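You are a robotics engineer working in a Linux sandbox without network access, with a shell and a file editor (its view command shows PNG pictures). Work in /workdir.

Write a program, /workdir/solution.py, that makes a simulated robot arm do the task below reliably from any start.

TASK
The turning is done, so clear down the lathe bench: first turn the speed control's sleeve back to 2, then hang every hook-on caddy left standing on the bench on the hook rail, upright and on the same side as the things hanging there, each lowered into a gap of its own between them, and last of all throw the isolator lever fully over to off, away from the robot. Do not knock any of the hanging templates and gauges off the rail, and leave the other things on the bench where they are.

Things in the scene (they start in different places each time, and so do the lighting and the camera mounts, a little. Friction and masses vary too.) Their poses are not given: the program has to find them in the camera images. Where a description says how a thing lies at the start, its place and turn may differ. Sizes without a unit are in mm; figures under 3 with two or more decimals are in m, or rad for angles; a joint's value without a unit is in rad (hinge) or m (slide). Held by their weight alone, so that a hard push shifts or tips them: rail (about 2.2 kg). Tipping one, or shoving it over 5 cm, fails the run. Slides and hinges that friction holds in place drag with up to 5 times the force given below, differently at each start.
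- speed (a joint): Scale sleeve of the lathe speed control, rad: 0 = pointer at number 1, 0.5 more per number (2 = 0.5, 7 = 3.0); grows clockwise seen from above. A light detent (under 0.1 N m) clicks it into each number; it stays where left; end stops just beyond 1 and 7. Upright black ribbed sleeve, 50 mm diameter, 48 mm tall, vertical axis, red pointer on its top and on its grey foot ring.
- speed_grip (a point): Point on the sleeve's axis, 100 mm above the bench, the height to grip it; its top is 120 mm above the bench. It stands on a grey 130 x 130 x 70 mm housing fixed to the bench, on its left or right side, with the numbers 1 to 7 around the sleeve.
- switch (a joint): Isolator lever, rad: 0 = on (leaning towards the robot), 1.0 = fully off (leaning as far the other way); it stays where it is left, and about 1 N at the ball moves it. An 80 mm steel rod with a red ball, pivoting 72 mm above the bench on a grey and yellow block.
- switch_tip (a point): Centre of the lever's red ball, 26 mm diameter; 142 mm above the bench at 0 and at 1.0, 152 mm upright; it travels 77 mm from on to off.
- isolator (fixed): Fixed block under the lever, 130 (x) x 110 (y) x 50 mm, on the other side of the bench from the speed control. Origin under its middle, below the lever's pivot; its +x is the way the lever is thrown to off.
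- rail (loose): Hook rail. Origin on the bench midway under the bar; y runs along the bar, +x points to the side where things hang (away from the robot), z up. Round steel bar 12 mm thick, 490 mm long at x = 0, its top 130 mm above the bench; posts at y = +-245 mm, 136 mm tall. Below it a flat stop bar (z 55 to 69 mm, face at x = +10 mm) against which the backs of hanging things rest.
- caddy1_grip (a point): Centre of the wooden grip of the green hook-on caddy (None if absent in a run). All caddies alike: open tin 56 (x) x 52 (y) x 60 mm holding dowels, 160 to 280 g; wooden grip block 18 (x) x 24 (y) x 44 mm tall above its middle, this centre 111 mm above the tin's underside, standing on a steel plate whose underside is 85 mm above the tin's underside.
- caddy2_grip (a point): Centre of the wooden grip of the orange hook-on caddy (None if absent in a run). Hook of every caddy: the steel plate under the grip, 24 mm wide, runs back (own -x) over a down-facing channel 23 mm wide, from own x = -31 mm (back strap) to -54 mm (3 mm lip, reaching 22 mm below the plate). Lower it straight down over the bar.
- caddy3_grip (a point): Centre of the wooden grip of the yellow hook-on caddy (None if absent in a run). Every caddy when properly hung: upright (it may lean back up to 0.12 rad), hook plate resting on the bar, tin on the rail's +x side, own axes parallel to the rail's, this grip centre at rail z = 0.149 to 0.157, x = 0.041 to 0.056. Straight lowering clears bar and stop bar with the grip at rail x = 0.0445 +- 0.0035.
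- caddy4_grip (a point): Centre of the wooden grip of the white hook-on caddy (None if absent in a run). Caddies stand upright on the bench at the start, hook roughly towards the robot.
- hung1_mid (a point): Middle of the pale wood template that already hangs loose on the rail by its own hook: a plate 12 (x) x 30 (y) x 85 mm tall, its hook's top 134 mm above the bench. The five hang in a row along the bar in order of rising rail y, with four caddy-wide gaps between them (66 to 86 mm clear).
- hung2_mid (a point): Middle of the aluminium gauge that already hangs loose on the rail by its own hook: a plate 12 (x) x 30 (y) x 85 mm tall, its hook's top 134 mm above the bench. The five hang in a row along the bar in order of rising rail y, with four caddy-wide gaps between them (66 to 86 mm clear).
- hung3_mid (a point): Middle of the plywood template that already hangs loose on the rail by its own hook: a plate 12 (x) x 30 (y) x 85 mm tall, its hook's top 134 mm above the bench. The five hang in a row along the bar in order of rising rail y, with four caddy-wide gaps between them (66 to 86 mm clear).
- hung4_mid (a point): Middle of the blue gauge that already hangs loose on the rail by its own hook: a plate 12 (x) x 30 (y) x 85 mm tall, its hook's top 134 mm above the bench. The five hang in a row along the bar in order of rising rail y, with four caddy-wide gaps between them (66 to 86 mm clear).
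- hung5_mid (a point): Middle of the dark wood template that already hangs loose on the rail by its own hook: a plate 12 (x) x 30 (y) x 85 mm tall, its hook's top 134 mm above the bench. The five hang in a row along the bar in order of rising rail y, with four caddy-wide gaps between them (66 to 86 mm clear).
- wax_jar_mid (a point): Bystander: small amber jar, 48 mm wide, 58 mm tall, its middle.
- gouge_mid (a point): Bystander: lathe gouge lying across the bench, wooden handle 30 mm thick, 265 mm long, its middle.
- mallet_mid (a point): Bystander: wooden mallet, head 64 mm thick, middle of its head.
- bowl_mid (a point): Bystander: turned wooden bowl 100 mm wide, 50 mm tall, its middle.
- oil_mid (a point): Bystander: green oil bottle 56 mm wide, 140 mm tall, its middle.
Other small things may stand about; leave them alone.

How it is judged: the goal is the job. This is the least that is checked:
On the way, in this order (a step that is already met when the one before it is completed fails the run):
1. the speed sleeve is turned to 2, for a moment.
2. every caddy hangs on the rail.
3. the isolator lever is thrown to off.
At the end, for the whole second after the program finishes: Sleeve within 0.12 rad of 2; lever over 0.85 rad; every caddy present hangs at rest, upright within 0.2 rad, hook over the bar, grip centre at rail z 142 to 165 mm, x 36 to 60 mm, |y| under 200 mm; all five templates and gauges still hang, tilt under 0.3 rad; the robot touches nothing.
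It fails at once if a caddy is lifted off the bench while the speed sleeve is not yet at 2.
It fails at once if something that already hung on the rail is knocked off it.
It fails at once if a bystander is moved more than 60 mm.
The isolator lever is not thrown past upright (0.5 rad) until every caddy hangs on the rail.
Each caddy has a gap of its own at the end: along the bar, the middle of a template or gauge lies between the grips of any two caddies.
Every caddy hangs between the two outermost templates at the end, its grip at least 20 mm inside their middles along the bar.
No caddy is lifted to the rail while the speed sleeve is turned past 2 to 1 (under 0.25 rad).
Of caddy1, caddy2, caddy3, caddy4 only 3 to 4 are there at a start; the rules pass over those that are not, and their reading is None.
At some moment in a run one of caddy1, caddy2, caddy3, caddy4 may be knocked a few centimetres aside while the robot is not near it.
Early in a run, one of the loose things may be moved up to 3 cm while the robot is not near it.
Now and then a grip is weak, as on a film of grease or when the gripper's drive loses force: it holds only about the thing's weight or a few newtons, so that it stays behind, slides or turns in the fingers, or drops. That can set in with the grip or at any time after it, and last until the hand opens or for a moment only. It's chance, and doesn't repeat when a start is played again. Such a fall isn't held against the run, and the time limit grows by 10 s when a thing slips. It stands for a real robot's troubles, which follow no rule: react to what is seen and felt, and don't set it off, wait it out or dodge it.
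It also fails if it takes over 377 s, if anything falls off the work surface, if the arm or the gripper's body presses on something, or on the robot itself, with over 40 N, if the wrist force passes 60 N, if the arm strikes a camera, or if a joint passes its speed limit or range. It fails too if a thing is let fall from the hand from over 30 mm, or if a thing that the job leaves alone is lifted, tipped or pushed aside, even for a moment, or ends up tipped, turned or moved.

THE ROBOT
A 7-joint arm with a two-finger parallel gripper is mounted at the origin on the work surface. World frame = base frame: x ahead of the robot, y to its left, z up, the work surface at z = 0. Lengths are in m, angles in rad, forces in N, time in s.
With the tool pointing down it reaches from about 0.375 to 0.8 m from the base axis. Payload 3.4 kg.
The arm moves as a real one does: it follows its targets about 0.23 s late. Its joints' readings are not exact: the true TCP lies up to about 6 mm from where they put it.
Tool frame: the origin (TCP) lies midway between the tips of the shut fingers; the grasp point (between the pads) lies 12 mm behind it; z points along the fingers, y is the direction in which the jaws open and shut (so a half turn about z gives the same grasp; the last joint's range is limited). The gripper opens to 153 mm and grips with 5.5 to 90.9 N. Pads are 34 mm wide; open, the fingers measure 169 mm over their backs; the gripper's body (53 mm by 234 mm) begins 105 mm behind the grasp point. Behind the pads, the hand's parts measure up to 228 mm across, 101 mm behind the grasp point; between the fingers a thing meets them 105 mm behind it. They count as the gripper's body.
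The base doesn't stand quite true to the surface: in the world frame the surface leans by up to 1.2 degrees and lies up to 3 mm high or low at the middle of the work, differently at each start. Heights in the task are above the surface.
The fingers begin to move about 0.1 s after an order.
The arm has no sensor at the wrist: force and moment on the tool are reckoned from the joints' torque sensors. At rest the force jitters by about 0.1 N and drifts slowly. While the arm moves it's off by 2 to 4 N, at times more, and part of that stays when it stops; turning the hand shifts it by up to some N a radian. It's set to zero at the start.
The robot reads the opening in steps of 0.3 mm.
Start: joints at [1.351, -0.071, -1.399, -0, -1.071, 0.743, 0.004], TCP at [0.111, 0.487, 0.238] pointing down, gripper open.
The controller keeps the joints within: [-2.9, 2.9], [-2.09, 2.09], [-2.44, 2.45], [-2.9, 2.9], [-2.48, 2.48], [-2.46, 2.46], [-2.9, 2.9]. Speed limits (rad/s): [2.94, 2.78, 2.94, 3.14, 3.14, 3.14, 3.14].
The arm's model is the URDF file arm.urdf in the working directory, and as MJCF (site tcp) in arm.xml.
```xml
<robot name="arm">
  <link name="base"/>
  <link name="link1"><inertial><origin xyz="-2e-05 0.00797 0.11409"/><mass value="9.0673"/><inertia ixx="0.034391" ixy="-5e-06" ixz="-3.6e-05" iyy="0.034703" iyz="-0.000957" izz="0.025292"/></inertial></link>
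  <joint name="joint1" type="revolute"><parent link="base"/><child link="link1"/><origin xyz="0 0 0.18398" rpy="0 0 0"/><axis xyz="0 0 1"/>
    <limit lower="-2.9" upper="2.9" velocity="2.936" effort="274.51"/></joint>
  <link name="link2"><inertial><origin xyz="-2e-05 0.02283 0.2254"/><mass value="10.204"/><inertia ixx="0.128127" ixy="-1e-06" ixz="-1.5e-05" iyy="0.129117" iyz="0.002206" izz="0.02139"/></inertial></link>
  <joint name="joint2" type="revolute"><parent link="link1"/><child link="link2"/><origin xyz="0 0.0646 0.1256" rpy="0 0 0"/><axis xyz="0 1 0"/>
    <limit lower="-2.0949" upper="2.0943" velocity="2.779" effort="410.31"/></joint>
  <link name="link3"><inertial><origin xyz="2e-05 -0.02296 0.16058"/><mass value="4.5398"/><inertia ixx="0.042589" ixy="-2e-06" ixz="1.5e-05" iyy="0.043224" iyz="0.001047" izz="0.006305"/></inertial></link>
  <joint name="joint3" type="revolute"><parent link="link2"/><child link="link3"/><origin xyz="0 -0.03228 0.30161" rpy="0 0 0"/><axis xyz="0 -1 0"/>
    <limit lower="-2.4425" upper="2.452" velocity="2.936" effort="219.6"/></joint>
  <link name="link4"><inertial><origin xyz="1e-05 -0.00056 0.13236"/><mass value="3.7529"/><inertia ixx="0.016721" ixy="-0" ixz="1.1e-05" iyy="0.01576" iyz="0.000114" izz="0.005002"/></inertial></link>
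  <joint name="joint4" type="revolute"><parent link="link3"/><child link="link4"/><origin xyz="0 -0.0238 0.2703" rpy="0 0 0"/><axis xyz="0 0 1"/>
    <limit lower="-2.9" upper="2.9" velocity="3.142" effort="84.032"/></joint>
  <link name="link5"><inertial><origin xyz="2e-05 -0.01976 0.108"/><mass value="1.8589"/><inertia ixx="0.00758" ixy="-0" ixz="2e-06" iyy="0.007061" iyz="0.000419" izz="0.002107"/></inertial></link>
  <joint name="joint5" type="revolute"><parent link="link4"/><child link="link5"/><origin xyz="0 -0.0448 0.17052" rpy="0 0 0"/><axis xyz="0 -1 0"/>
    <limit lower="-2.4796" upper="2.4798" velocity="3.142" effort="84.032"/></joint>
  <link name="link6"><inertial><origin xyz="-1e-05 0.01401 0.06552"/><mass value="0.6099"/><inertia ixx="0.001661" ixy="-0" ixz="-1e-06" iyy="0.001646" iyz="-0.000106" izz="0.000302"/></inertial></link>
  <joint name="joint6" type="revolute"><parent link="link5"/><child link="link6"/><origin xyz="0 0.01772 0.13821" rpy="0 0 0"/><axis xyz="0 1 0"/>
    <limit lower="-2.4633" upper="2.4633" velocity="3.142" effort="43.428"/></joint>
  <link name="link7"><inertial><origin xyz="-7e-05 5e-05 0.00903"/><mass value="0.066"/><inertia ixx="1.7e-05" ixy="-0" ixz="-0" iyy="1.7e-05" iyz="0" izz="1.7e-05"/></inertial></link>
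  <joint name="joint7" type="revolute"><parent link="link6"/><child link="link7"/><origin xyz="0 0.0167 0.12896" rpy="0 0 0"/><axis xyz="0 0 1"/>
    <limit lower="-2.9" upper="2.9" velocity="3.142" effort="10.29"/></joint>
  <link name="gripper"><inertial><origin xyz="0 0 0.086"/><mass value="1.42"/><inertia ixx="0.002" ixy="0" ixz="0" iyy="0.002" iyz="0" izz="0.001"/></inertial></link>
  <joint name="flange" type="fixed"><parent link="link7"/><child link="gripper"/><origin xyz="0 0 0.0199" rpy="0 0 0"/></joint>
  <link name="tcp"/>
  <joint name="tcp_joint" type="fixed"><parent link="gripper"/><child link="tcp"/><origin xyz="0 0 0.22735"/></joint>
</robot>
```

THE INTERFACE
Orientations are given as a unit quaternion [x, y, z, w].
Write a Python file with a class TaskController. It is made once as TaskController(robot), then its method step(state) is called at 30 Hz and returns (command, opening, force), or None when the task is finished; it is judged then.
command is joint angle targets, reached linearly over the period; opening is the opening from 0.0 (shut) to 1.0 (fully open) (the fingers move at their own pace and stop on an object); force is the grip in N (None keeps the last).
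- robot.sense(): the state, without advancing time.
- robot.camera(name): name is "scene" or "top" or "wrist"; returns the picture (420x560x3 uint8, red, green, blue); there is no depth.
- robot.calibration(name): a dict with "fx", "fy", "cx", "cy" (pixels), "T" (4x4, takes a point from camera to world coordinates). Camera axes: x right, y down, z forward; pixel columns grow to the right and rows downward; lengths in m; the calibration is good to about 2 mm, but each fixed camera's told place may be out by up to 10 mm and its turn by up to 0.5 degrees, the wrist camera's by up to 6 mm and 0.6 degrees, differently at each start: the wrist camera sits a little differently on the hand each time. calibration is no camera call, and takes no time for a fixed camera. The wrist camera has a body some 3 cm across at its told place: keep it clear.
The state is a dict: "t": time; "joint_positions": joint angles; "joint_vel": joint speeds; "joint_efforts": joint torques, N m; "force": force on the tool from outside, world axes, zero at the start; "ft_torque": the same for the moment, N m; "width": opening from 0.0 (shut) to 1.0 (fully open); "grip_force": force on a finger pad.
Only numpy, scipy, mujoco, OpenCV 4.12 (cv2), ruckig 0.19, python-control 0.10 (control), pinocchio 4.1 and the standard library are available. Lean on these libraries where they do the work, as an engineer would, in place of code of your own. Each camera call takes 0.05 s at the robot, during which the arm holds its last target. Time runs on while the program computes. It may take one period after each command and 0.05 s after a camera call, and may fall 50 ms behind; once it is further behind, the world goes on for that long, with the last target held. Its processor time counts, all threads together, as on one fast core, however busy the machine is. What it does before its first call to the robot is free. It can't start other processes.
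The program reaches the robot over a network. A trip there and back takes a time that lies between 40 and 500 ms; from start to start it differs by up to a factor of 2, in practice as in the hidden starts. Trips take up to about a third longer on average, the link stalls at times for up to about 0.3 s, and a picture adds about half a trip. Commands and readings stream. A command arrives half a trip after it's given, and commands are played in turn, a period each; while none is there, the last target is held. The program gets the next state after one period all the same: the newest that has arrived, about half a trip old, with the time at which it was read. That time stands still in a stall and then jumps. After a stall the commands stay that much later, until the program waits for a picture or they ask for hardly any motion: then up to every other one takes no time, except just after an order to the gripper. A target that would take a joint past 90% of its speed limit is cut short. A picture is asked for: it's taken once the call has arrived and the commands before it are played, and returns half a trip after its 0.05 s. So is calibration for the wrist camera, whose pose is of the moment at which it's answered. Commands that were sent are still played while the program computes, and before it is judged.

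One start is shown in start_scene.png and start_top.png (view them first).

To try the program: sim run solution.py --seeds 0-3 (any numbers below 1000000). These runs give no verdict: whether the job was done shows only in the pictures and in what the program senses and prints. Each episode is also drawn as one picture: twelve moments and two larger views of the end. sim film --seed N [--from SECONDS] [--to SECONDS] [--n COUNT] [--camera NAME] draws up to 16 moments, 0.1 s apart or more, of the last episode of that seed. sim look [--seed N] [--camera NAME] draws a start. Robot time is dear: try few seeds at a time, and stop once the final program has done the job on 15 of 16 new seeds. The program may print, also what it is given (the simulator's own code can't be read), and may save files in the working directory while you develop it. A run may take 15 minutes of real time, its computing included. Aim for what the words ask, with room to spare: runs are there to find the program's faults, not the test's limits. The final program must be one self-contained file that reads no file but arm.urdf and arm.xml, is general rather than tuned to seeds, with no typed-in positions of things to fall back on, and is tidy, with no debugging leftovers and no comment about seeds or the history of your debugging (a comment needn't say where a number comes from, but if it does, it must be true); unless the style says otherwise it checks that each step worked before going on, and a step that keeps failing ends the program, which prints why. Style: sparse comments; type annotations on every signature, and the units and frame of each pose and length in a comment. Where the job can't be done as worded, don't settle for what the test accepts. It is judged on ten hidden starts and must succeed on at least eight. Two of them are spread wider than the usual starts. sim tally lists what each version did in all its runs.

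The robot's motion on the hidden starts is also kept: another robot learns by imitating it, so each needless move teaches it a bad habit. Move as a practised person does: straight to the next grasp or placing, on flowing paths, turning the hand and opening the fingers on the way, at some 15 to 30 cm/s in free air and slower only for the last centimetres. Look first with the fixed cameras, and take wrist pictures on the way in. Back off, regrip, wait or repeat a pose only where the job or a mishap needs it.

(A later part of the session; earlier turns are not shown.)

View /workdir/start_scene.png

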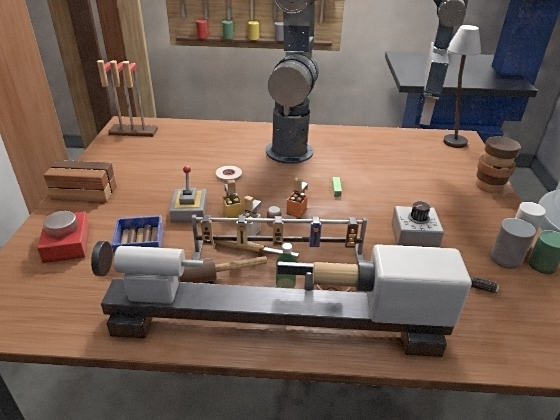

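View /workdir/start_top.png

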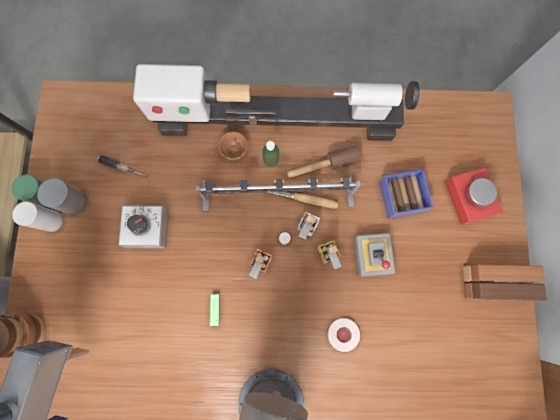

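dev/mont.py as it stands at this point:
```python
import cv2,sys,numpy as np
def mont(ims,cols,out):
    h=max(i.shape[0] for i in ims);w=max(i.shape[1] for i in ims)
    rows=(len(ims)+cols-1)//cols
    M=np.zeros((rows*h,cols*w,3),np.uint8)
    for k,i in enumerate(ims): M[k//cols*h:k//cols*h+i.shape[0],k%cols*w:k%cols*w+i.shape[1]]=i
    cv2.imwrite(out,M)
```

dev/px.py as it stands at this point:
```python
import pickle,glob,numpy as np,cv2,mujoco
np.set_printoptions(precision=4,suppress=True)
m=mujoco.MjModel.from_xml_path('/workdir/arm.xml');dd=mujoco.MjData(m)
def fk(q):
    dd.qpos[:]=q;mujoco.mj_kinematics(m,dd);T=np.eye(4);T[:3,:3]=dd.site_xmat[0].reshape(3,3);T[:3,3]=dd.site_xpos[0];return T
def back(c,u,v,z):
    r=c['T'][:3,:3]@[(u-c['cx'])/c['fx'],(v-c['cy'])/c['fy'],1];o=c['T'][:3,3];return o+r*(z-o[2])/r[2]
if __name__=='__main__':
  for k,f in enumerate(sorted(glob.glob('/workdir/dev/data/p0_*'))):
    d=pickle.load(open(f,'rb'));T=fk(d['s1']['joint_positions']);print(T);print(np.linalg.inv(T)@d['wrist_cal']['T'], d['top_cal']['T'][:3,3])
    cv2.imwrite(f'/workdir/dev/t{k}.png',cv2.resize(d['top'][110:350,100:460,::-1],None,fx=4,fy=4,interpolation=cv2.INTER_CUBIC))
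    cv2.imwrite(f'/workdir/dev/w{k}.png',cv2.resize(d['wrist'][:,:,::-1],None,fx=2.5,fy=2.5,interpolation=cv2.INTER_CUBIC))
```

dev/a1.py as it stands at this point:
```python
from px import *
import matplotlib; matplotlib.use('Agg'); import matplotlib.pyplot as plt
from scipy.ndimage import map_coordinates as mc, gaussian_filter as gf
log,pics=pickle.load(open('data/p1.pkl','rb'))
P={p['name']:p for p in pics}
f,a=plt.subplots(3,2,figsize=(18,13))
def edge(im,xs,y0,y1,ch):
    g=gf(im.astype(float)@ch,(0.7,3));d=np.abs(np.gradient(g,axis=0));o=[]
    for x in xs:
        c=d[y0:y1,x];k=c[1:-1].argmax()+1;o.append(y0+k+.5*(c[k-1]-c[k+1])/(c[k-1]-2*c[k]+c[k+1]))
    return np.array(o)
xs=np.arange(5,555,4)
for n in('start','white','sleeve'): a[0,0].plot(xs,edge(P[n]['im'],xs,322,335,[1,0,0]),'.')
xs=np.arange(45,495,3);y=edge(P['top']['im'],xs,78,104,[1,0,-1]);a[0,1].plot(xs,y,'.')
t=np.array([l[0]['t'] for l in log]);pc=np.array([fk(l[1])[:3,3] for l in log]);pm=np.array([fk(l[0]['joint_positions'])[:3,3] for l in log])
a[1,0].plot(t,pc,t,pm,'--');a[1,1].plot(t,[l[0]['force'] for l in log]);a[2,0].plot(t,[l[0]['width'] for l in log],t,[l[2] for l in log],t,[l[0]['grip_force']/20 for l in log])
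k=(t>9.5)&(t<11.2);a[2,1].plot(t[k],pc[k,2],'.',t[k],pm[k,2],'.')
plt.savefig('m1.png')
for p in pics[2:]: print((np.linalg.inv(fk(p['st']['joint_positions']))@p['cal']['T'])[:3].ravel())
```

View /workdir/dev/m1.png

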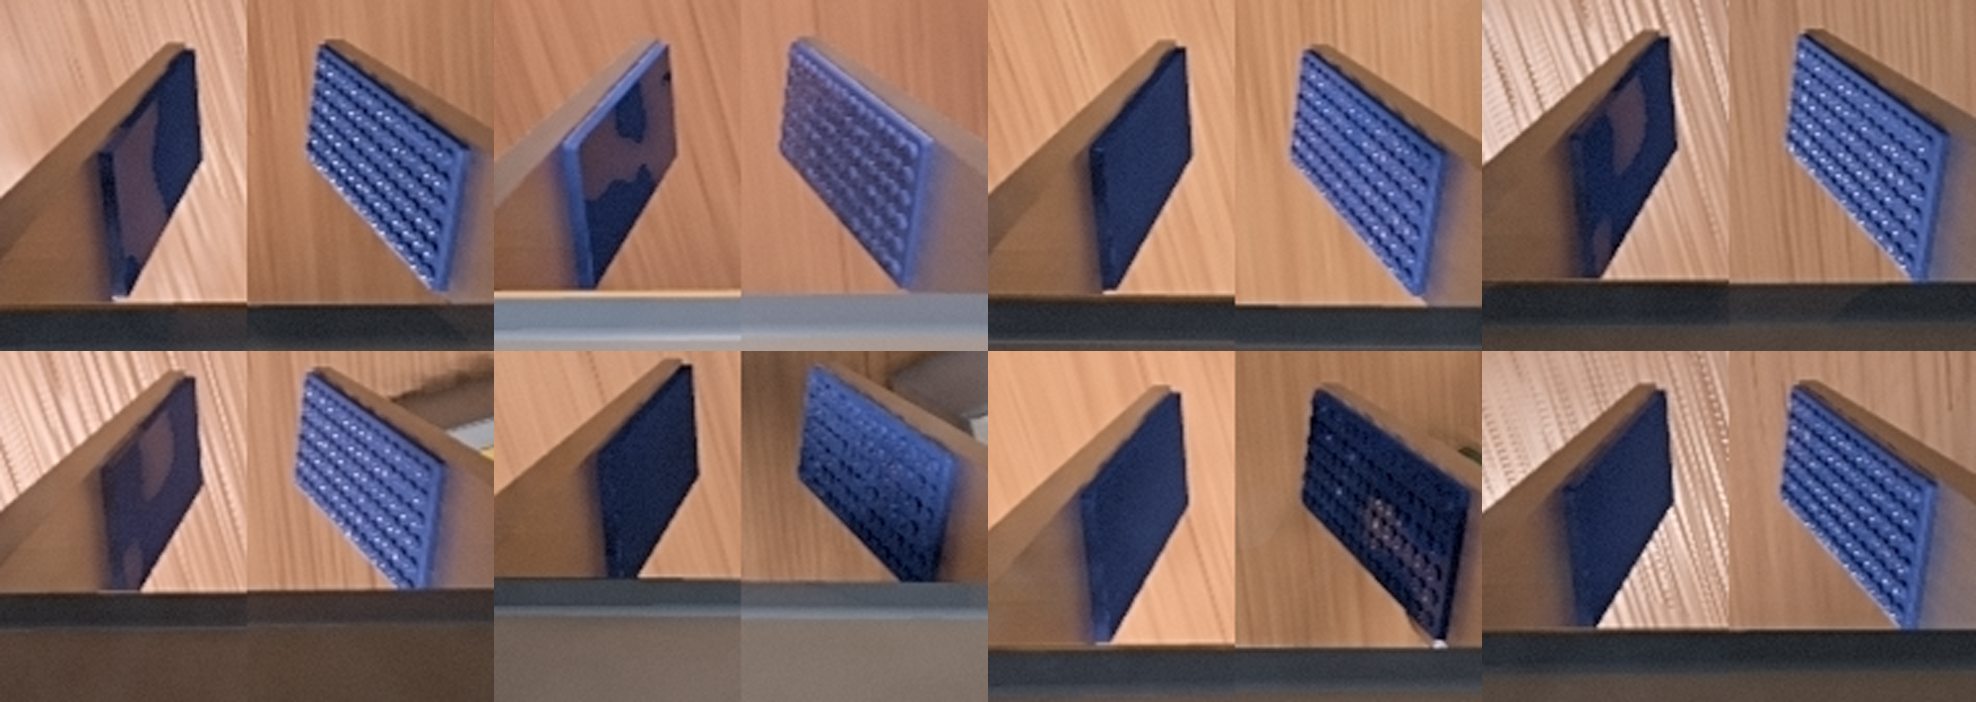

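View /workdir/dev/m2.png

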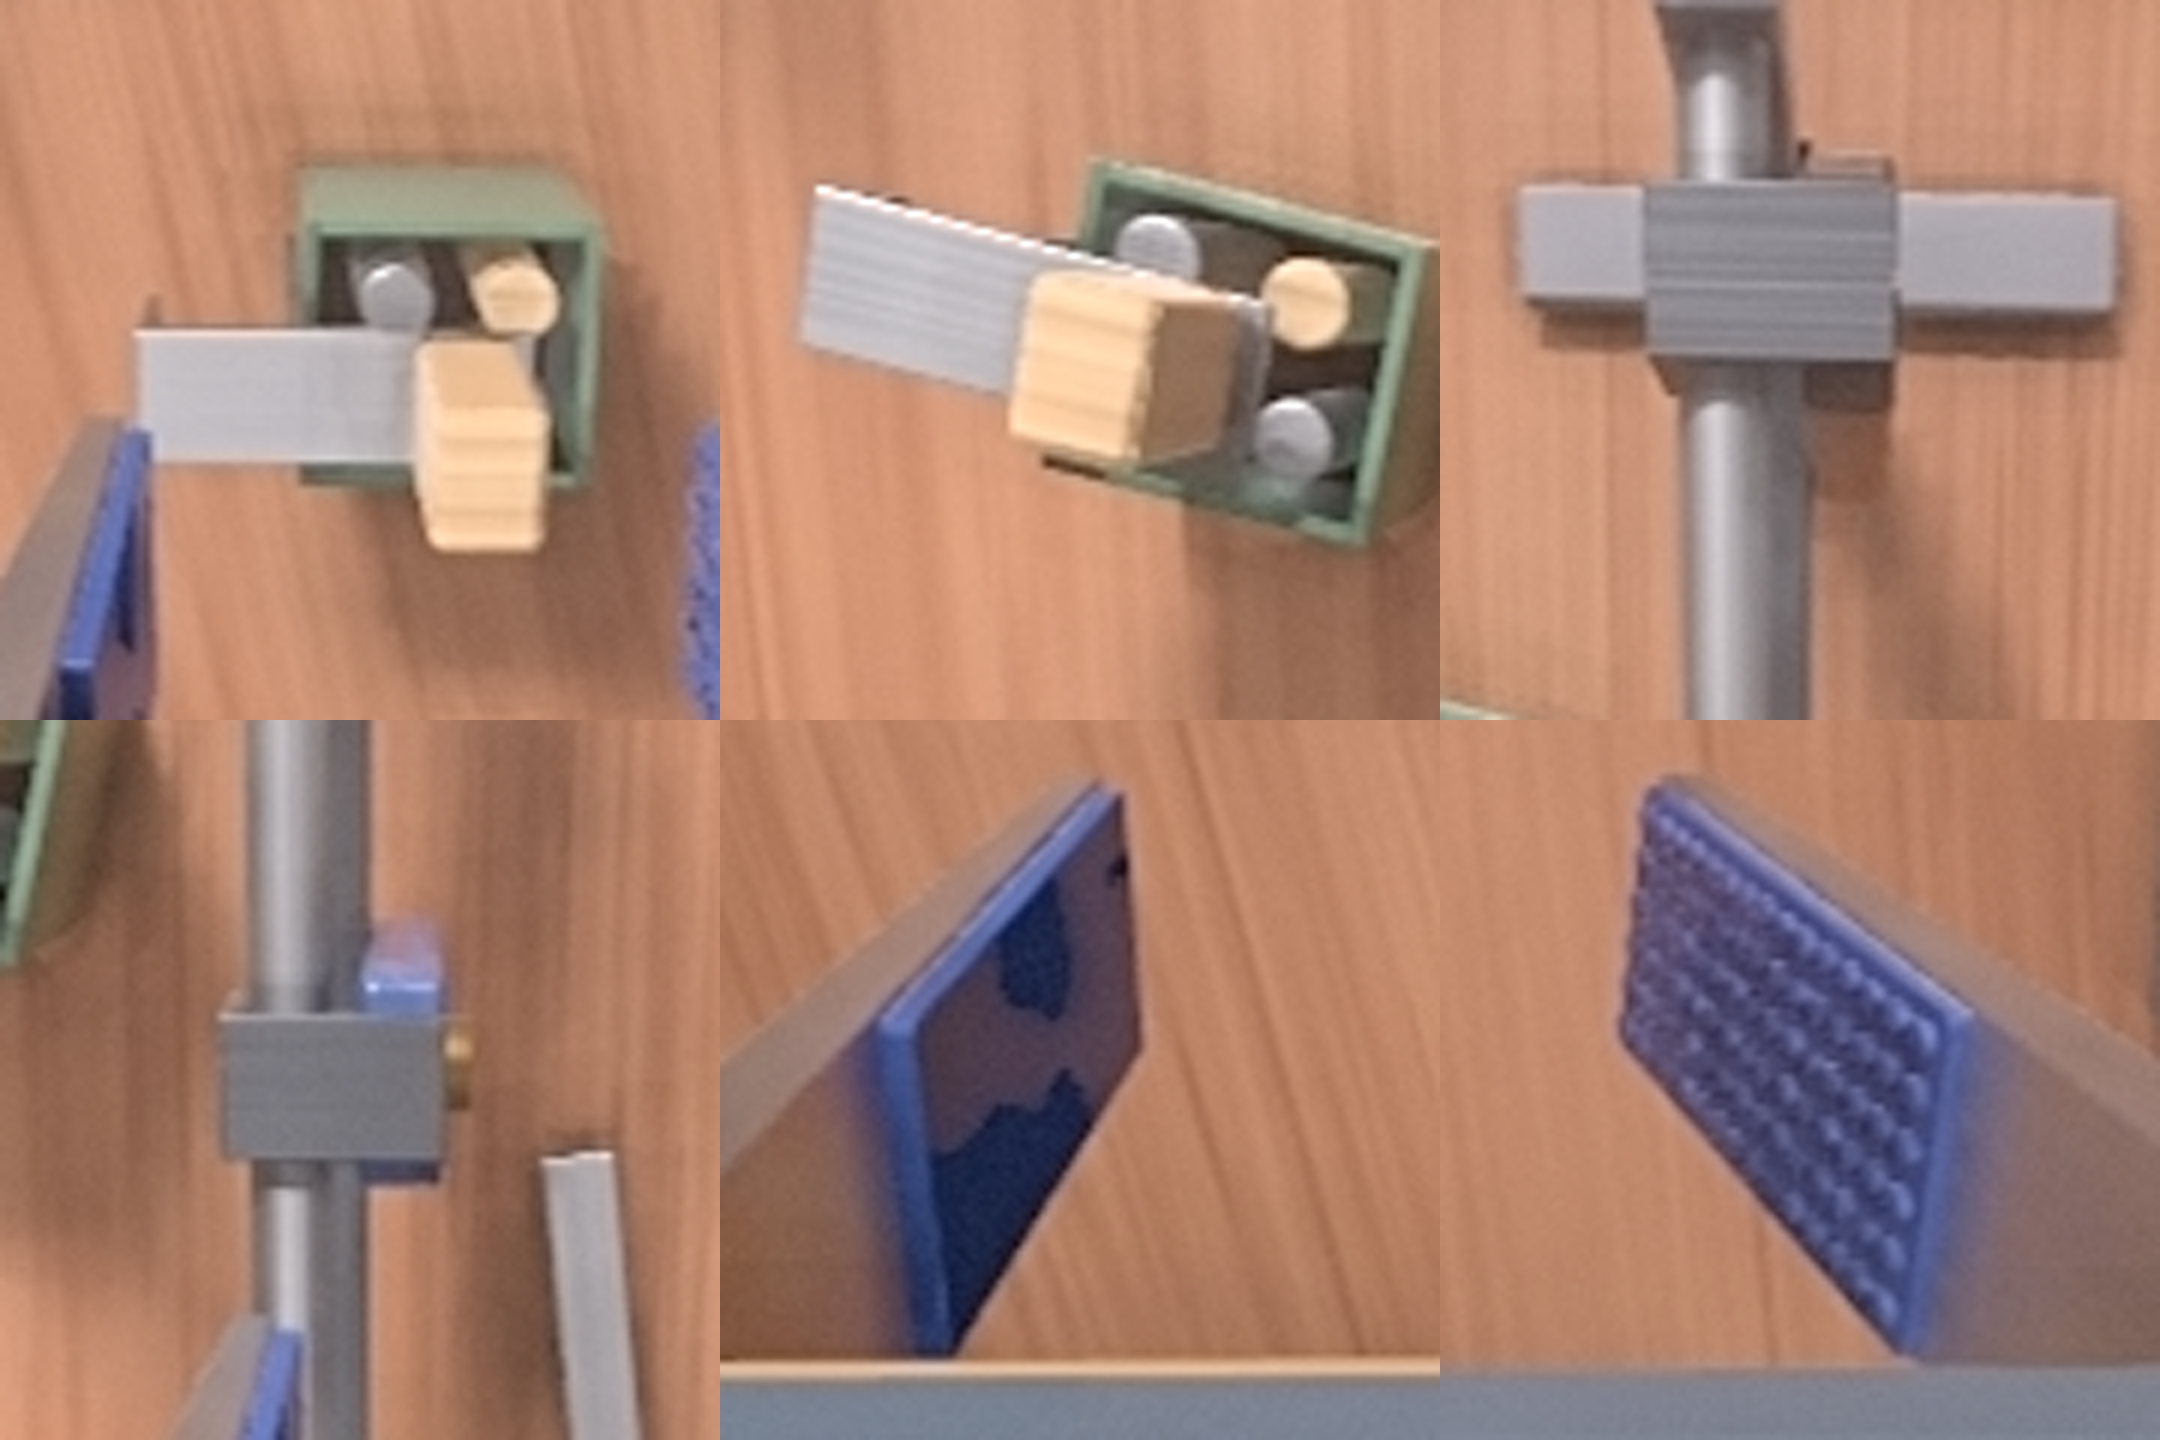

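```bash
cd /workdir/dev; cat > vis.py <<'E'
from __future__ import annotations

from dataclasses import dataclass
from itertools import product

import cv2
import numpy as np
from scipy.spatial.transform import Rotation

Array = np.ndarray
MM = 1e-3


def pose_of(position: Array, yaw: float = 0.0, pitch: float = 0.0) -> Array:
    """4x4 pose from a position (m), a turn about z and then one about its own y (rad)."""
    pose = np.eye(4)
    pose[:3, :3] = Rotation.from_euler("ZY", [yaw, pitch]).as_matrix()
    pose[:3, 3] = position
    return pose


def nudge(twist: Array) -> Array:
    """4x4 pose from a shift (m) followed in the vector by a rotation vector (rad)."""
    pose = np.eye(4)
    pose[:3, :3] = cv2.Rodrigues(np.asarray(twist[3:], float))[0]
    pose[:3, 3] = twist[:3]
    return pose


def apply(pose: Array, points: Array) -> Array:
    return np.asarray(points) @ pose[:3, :3].T + pose[:3, 3]


def yaw_of(pose: Array) -> float:
    return float(np.arctan2(pose[1, 0], pose[0, 0]))


def wrap(angle: float) -> float:
    return (angle + np.pi) % (2 * np.pi) - np.pi


def ramp(value: Array, low: float, high: float) -> Array:
    return np.clip((value - low) / (high - low), 0.0, 1.0)


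class Shape:
    """Boxes (x0, x1, y0, y1, z0, z1) and extra lines (two ends), in mm in the thing's own frame."""

    def __init__(self, boxes: list, lines: list = (), spacing: float = 3.0) -> None:
        self.boxes = np.array(boxes, float).reshape(-1, 3, 2) * MM
        ends = [np.array(line, float) * MM for line in lines]
        for box in self.boxes:
            for axis in range(3):
                for u, v in product(set(box[(axis + 1) % 3]), set(box[(axis + 2) % 3])):
                    ends.append(np.roll([[box[axis, 0], u, v], [box[axis, 1], u, v]], axis, axis=1))
        points, tangents = [], []
        for a, b in ends:
            length = np.linalg.norm(b - a)
            count = int(length / (spacing * MM))
            for step in range(count if count > 1 else 0):
                points.append(a + (b - a) * (step + 0.5) / count)
                tangents.append((b - a) / length)
        self.points, self.tangents = np.array(points), np.array(tangents)

    def unhidden(self, eye: Array) -> Array:
        """Which edge points are seen from eye (m, own frame) past the shape's own boxes."""
        ray = (eye - self.points + 1e-9)[:, None, :, None]
        inner = self.boxes + np.array([1e-4, -1e-4])
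        hits = np.sort((inner - self.points[:, None, :, None]) / ray, axis=3)
        enter, leave = hits[..., 0].max(2), hits[..., 1].min(2)
        solid = (inner[..., 1] > inner[..., 0]).all(1)
        return ~((leave > np.maximum(enter, 0)) & solid).any(1)


class View:
    """One picture with its camera's pose (camera to world, m)."""

    def __init__(self, image: Array, calibration: dict, pose: Array) -> None:
        self.pose = pose
        self.focal = np.array([calibration["fx"], calibration["fy"]])
        self.centre = np.array([calibration["cx"], calibration["cy"]])
        self.free = np.ones(image.shape[:2], np.uint8)
        rgb = image.astype(np.float32) + 8
        red, green, blue = cv2.split(rgb)
        total = red + green + blue
        warm, ruddy = (red - blue) / total, (red - green) / total
        light = np.log(total)
        self.colour = cv2.GaussianBlur(cv2.merge([light, 6 * warm, 6 * ruddy]), (0, 0), 0.7)
        self.rgb = rgb

    def project(self, points: Array) -> Array:
        """Pixels of points (m, world)."""
        local = (points - self.pose[:3, 3]) @ self.pose[:3, :3]
        return local[..., :2] / np.maximum(local[..., 2:], 0.01) * self.focal + self.centre

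    def hide(self, shape: Shape, pose: Array) -> None:
        """Ignore the pixels that a shape at pose (world) covers."""
        for box in shape.boxes:
            corners = self.project(apply(pose, list(product(*box))))
            hull = cv2.convexHull(corners.round().astype(np.int32))
            cv2.fillConvexPoly(self.free, hull, 0)
            cv2.polylines(self.free, [hull], True, 0, 5)

    def sample(self, layer: Array, pixels: Array, mode: int = cv2.INTER_LINEAR) -> Array:
        return cv2.remap(layer, pixels.astype(np.float32), None, mode)

    def fit(self, shape: Shape, pose: Array, spread: Array, reach: tuple = (4, 3, 2, 2)) -> tuple[Array, float, int]:
        points, tangents = shape.points, shape.tangents
        seen = shape.unhidden(apply(np.linalg.inv(pose), self.pose[:3, 3]))
        seen &= self.sample(self.free, self.project(apply(pose, points))[None], cv2.INTER_NEAREST)[0] > 0
        points, tangents = points[seen], tangents[seen]
        if len(points) < 8:
            return pose, 0.0, 0
        twist, rows = np.zeros(6), np.arange(len(points))
        for radius in reach:
            now = pose @ nudge(twist)
            pixels = self.project(apply(now, points))
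            along = self.project(apply(now, points + MM * tangents)) - pixels
            length = np.linalg.norm(along, axis=1)
            normal = along[:, ::-1] * [1, -1] / (length[:, None] + 1e-9)
            offsets = np.arange(-radius - 1, radius + 1.1, 0.5)
            strip = self.sample(self.colour, pixels[:, None] + offsets[:, None] * normal[:, None], cv2.INTER_CUBIC)
            edge = np.linalg.norm(strip[:, 2:] - strip[:, :-2], axis=2)
            middle = edge[:, 1:-1]
            peaks = (middle >= edge[:, :-2]) & (middle >= edge[:, 2:])
            merit = peaks * np.sqrt(middle) * np.exp(-0.5 * (offsets[2:-2] / (0.7 * radius)) ** 2)
            best = merit.argmax(1)
            before, top, after = (edge[rows, best + k] for k in range(3))
            miss = offsets[best + 2] + 0.25 * np.clip((after - before) / (2 * top - before - after + 1e-6), -1, 1)
            strength = peaks[rows, best] * ramp(top, 0.03, 0.12) * np.minimum(length / length.max() * 1.5, 1)
            jacobian = np.stack([((self.project(apply(pose @ nudge(twist + 1e-5 * axis), points)) - pixels)
                                  * normal).sum(1) / 1e-5 for axis in np.eye(6)], 1) * spread
            step = np.zeros(6)
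            for _ in range(3):
                weight = strength / (1 + ((miss - jacobian @ step) / (0.3 * radius)) ** 2)
                step = np.linalg.solve(jacobian.T * weight @ jacobian + np.eye(6),
                                       jacobian.T * weight @ miss - twist / spread)
            twist = twist + step * spread
        miss = miss - jacobian @ step
        self.dbg = (pixels, normal, miss, strength, points)
        self.sd = np.sqrt(np.diag(np.linalg.inv(jacobian.T * weight @ jacobian + np.eye(6)))) * spread
        return pose @ nudge(twist), float(np.mean(peaks[rows, best] * ramp(top, 0.03, 0.12) * (abs(miss) < 1.0))), len(points)
E
cat > dbg.py <<'E'
from vis import *
from mont import mont
import pickle
from px import fk
np.set_printoptions(precision=4,suppress=True,linewidth=200)
def draw(im,view,items,crop=None,s=5):
    allp=[]
    o=cv2.resize(np.ascontiguousarray(im[:,:,::-1]),None,fx=s,fy=s,interpolation=cv2.INTER_CUBIC)
    for sh,T in items:
        k=sh.unhidden(apply(np.linalg.inv(T),view.pose[:3,3]));p=view.project(apply(T,sh.points[k]));allp.append(p)
        for u,v in p: cv2.circle(o,(int((u+.5)*s),int((v+.5)*s)),1,(0,255,0),-1)
    if crop=='auto':
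        p=np.clip(np.vstack(allp),0,[560,420]);a=np.maximum(p.min(0)-10,0).astype(int);b=(p.max(0)+10).astype(int);crop=(a[0],a[1],b[0],b[1])
    if crop: o=o[crop[1]*s:crop[3]*s,crop[0]*s:crop[2]*s]
    return o
MOUNT=np.array([[-0.0005,0.9678,0.2516,-0.0823],[-1,-0.0003,-0.0011,0.0162],[-0.001,-0.2516,0.9678,-0.2074],[0,0,0,1]])
MOUNT[:3,:3]=Rotation.from_matrix(MOUNT[:3,:3]).as_matrix()
WC={'fx': 318.79457958411547, 'fy': 318.79457958411547, 'cx': 281.03855754202044, 'cy': 208.68387973764447}
E
cat > a2.py <<'E'
from dbg import *
from scipy.optimize import least_squares
def pads(g):
    tip,yi,xf,xn,t,L=g;ls=[]
    for s in(1,-1):
        y=s*yi;yo=s*(yi+t)
        ls+=[[(-15,y,tip),(15,y,tip)],[(xf,y,tip-2),(xf,y,-L+6)],[(xn,yo,tip-2),(xn,yo,-L+2)],[(-15,yo,-L),(10,yo,-L)]]
    return ls
g=np.array([0,76.5,17,-17,2.5,42.])
for it in range(4):
  out=[];tw=[];res=[]
  for s in range(24):
    im=cv2.imread(f'looks/wrist_{s}.png')[:,:,::-1]
    v=View(im,WC,np.eye(4));ls=pads(g);sh=Shape([],[apply(np.linalg.inv(MOUNT),np.array(l)*MM)/MM for l in ls],1.5)
    r,gg,b=cv2.split(v.rgb);bl=cv2.GaussianBlur((b-r)/(r+gg+b),(0,0),.7);v.colour=cv2.merge([bl*4,bl*0,v.colour[...,0]*.5])
    T,sup,n=v.fit(sh,np.eye(4),np.array([.003]*3+[.005]*3),(12,8,5,3,2,2))
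    Ti=np.linalg.inv(T);tw.append(np.r_[Ti[:3,3]*1e3,np.degrees(Rotation.from_matrix(Ti[:3,:3]).as_rotvec()),sup])
    cnt=np.cumsum([0]+[int(np.linalg.norm(np.subtract(*l))*MM/(1.5*MM)) for l in ls]);res.append([np.median(v.dbg[2][a:b]) for a,b in zip(cnt,cnt[1:])])
    if s<8: o=draw(im,v,[(sh,T)],None,4);out.append(np.hstack([o[860:1400,520:820],o[860:1400,1600:1940]]))
  break
print(np.array(tw).round(2),np.mean(tw,0),np.std(tw,0));print(np.mean(res,0),np.std(res,0),v.sd)
mont(out[:6],3,'m1.png')
E
python a2.py
```

View /workdir/dev/m1.png

```text
[[-1.53 -3.66  3.86  0.17 -0.17 -0.26  0.59]
 [ 2.63 -2.78  3.57  0.06  0.06 -0.12  0.6 ]
 [-1.77 -5.57  1.5   0.13 -0.1  -0.03  0.59]
 [-0.85 -1.79  5.3   0.11  0.03  0.27  0.6 ]
 [-1.18  0.56 -1.17  0.02  0.04  0.31  0.61]
 [-1.87  2.52  2.32 -0.03 -0.05  0.3   0.61]
 [-0.93 -1.02  2.87  0.06 -0.01  0.05  0.49]
 [ 0.29 -2.36  4.26  0.12  0.01  0.23  0.56]
 [ 0.9  -3.21  3.89  0.17 -0.1  -0.19  0.6 ]
 [-2.68  2.06  4.78 -0.09 -0.29 -0.32  0.58]
 [ 2.37 -4.1  -0.54  0.13  0.19  0.31  0.59]
 [-2.81 -5.24 -0.11  0.19 -0.17 -0.02  0.6 ]
 [ 0.13 -1.09  7.33  0.03  0.03  0.21  0.58]
 [-3.25  1.35  4.   -0.04 -0.21 -0.32  0.41]
 [-1.9  -0.06  3.71  0.03 -0.08 -0.23  0.56]
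 [ 3.88 -1.66  6.32  0.1   0.16 -0.03  0.6 ]
 [-0.11 -4.92  4.76  0.14 -0.09 -0.14  0.63]
 [-0.04  0.62  7.63  0.07 -0.12 -0.19  0.59]
 [-0.38 -4.21  4.77  0.13 -0.17 -0.56  0.5 ]
 [ 2.12  0.08  3.17 -0.02 -0.07 -0.3   0.58]
 [-1.38 -1.88  5.1   0.15  0.06  0.17  0.62]
 [-1.39 -0.26  5.07  0.02 -0.14 -0.03  0.61]
 [-1.82 -2.9   1.14  0.06 -0.02  0.2   0.6 ]
 [-1.11 -3.65  4.4   0.16  0.02  0.07  0.5 ]] [-0.5286 -1.7996  3.6641  0.0775 -0.0497 -0.0249  0.5751] [1.7796 2.2661 2.2064 0.0739 0.1118 0.2382 0.0488]
[-0.0524 -1.287   0.0362 -0.0134 -0.2338 -1.0626 -0.1963 -0.0251] [0.0866 0.8617 0.6046 0.5162 0.7236 1.179  0.654  0.2958] [0.001  0.0009 0.0003 0.0044 0.0041 0.0023]
```

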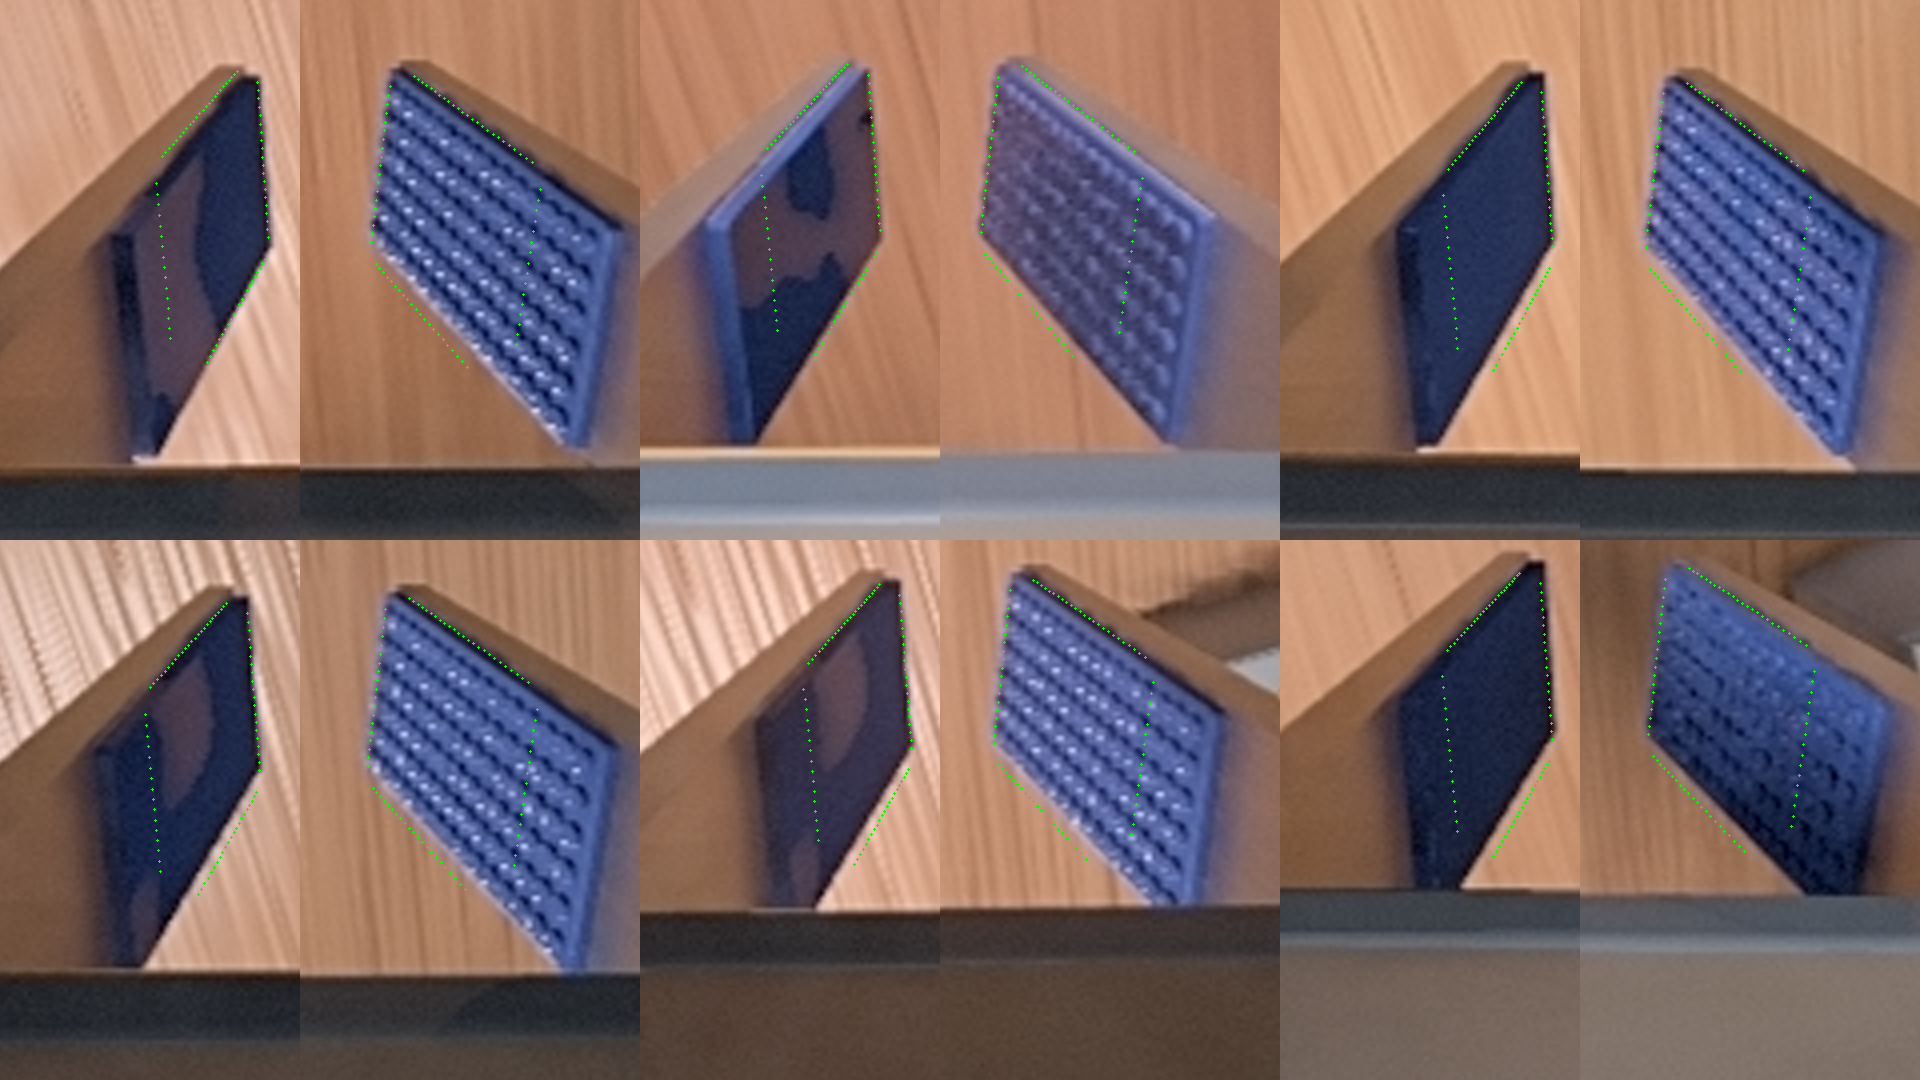

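```bash
cd /workdir/dev; cat > a2.py <<'E'
from dbg import *
from scipy.optimize import least_squares
log,pics=pickle.load(open('data/p1.pkl','rb'))
data=[(cv2.imread(f'looks/wrist_{s}.png')[:,:,::-1],153.,s) for s in range(24)]+[(p['im'],p['st']['width']*153,1) for p in pics if p['name'] in('green','orange','sleeve','white')]
def pads(g,w):
    tip,yi,xh,t,L,yi2,bx,bz=g;ls=[]
    for s,e in((1,yi),(-1,yi2)):
        y=s*(w/2+e);yo=s*(w/2+t)
        ls+=[[(-13,y,tip),(13,y,tip)],[(xh,y,tip-3),(xh,y,-44)],[(-xh,yo,tip-3),(-xh,yo,-50)],[(-12,yo,-L),(8,yo,-L)]]
    ls+=[[(bx,-12,bz),(bx,45,bz)]] if w>150 else []
    return ls
g=np.array([-1,0.3,15.5,2.5,54.,.3,-26.5,-117]);tw=np.zeros((24,6));Mi=np.linalg.inv(MOUNT)
for it in range(4):
  obs=[];out=[]
  for im,w,s in data:
    v=View(im,WC,np.eye(4));ls=pads(g,w);sh=Shape([],[apply(Mi,np.array(l)*MM)/MM for l in ls],1.5)
    r,gg,b=cv2.split(v.rgb);bl=cv2.GaussianBlur((b-r)/(r+gg+b),(0,0),.7);v.colour=cv2.merge([bl*4,bl*0,v.colour[...,0]*.5])
    T,sup,n=v.fit(sh,np.eye(4),np.array([.003]*3+[.005]*3),(12,8,5,3,3))
    cnt=np.cumsum([0]+[int(np.linalg.norm(np.subtract(*(apply(Mi,np.array(l)*MM)/MM*MM)))/(1.5*MM)) for l in ls])
    T2,_,_=v.fit(sh,T,np.full(6,1e-9),(3,));px,nn,miss,st,_=v.dbg;P=px+nn*miss[:,None]
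    obs.append([P[a:b] for a,b in zip(cnt,cnt[1:])])
    o=draw(im,v,[(sh,T)],None,4);out.append(np.hstack([o[860:1400,520:820],o[860:1400,1600:1940]]))
  def f(x,det=False):
    g=x[:8];tw=x[8:].reshape(24,6);R=[];D=[]
    for (im,w,s),ob in zip(data,obs):
        T=np.linalg.inv(nudge(tw[s]*[.002,.002,.002,.004,.004,.004]))@Mi;d=[]
        for k,(l,P) in enumerate(zip(pads(g,w),ob)):
            a,b=v.project(apply(T,np.array(l)*MM));n=(b-a)[::-1]*[1,-1];n/=np.linalg.norm(n);e=(P-a)@n
            h=len(e)//2;e=np.array([np.median(e[:h]),np.median(e[h:])]);R+=list(e/[.15,.15,.4,.6,.15,.15,.4,.6,.8][k]);d.append(e.mean())
        D.append(d)
    if det: return D
    return np.r_[R,tw.ravel(),(g[7]+117)/3]
  x=least_squares(f,np.r_[g,tw.ravel()],loss='soft_l1',max_nfev=12).x;g=x[:8];tw=x[8:].reshape(24,6);print(g)
D=f(x,True);print(np.mean(D[:24],0),np.std(D[:24],0),np.array(D[24:]))
t=tw*[2,2,2,.229,.229,.229];print(t.round(2),t.mean(0),t.std(0));mont(out[:6],3,'m1.png')
E
time python a2.py
```

View /workdir/dev/m1.png

```text
[  -3.2447    0.623    15.0293    3.6566   55.5919    0.4213  -24.6329 -118.151 ]
[  -3.4114    0.6111   14.7228    4.0137   56.1821    0.264   -23.2488 -119.0327]
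[  -4.4736    0.316    14.6477    3.6446   57.3521   -0.0718  -22.5921 -119.0821]
[  -5.5734    0.132    14.702     3.279    58.9437   -0.1712  -21.6425 -118.6844]
[ 0.1651 -0.0143  0.077  -0.6825  0.2258 -0.0287  0.081  -0.0774  0.0548] [0.4711 0.0747 0.4749 1.6933 1.0592 0.1005 0.3573 1.2516 1.0719] [[-1.727  -0.281   0.2994  0.2009 -0.491   0.0362  0.1075  0.9204]
 [-2.001  -0.2265  0.3004  0.2776 -0.4305 -0.1441  0.094   0.8556]
 [-2.1461 -0.1882  0.4593  0.3566 -0.5975 -0.2293  0.0754  0.836 ]
 [ 1.4034  0.3891  1.2308 -0.5273  0.0375  0.681  -0.3042  1.9242]]
[[-3.23 -2.69 -1.07 -0.02  0.25  0.5 ]
 [ 1.83 -1.44  0.64  0.04  0.48  0.51]
 [-0.76 -3.05 -3.52 -0.01 -0.37 -0.17]
 [-0.75  0.52  0.55 -0.03 -0.02  0.33]
 [-0.09 -0.58 -1.5  -0.8  -0.55 -0.17]
 [-1.76  1.62  2.23 -1.04 -0.45 -0.64]
 [-1.84 -1.17  3.06 -0.16 -0.17  0.38]
 [ 0.3  -0.32 -0.33 -0.08 -0.01  0.31]
 [ 1.49 -2.35 -0.7  -0.47 -0.27 -0.15]
 [-1.33  0.22  0.73 -0.21 -0.41  0.28]
 [ 1.96 -0.87 -2.2   0.34 -0.03 -0.28]
 [-2.55 -4.02 -4.18 -0.26 -0.24 -0.19]
 [ 0.71  1.2   2.6  -0.12 -0.12  0.13]
 [-2.69 -0.28  1.56 -0.23 -0.35 -0.04]
 [-1.78 -0.41  0.3   0.46 -0.06 -0.06]
 [ 3.13  2.39  5.23  0.74 -0.1  -0.56]
 [ 0.64 -3.24  0.76  0.11 -0.14  0.32]
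 [ 0.13  1.64  2.88 -0.53 -0.19 -0.21]
 [ 0.69 -2.93  1.87  0.17 -0.6  -0.06]
 [-0.25  0.31  0.28  0.27  0.16 -0.99]
 [-1.33  0.91 -0.1   0.2   0.02  0.24]
 [ 0.12  1.85  1.27  0.01 -0.36  0.36]
 [-2.26 -0.43 -1.03  0.04 -0.16 -0.11]
 [-1.53 -1.14  2.27  0.26 -0.17 -0.21]] [-0.4659 -0.594   0.4831 -0.0549 -0.1604 -0.019 ] [1.6021 1.7356 2.0984 0.3796 0.2431 0.3674]

real	1m9.033s
user	1m21.208s
sys	0m0.314s
```

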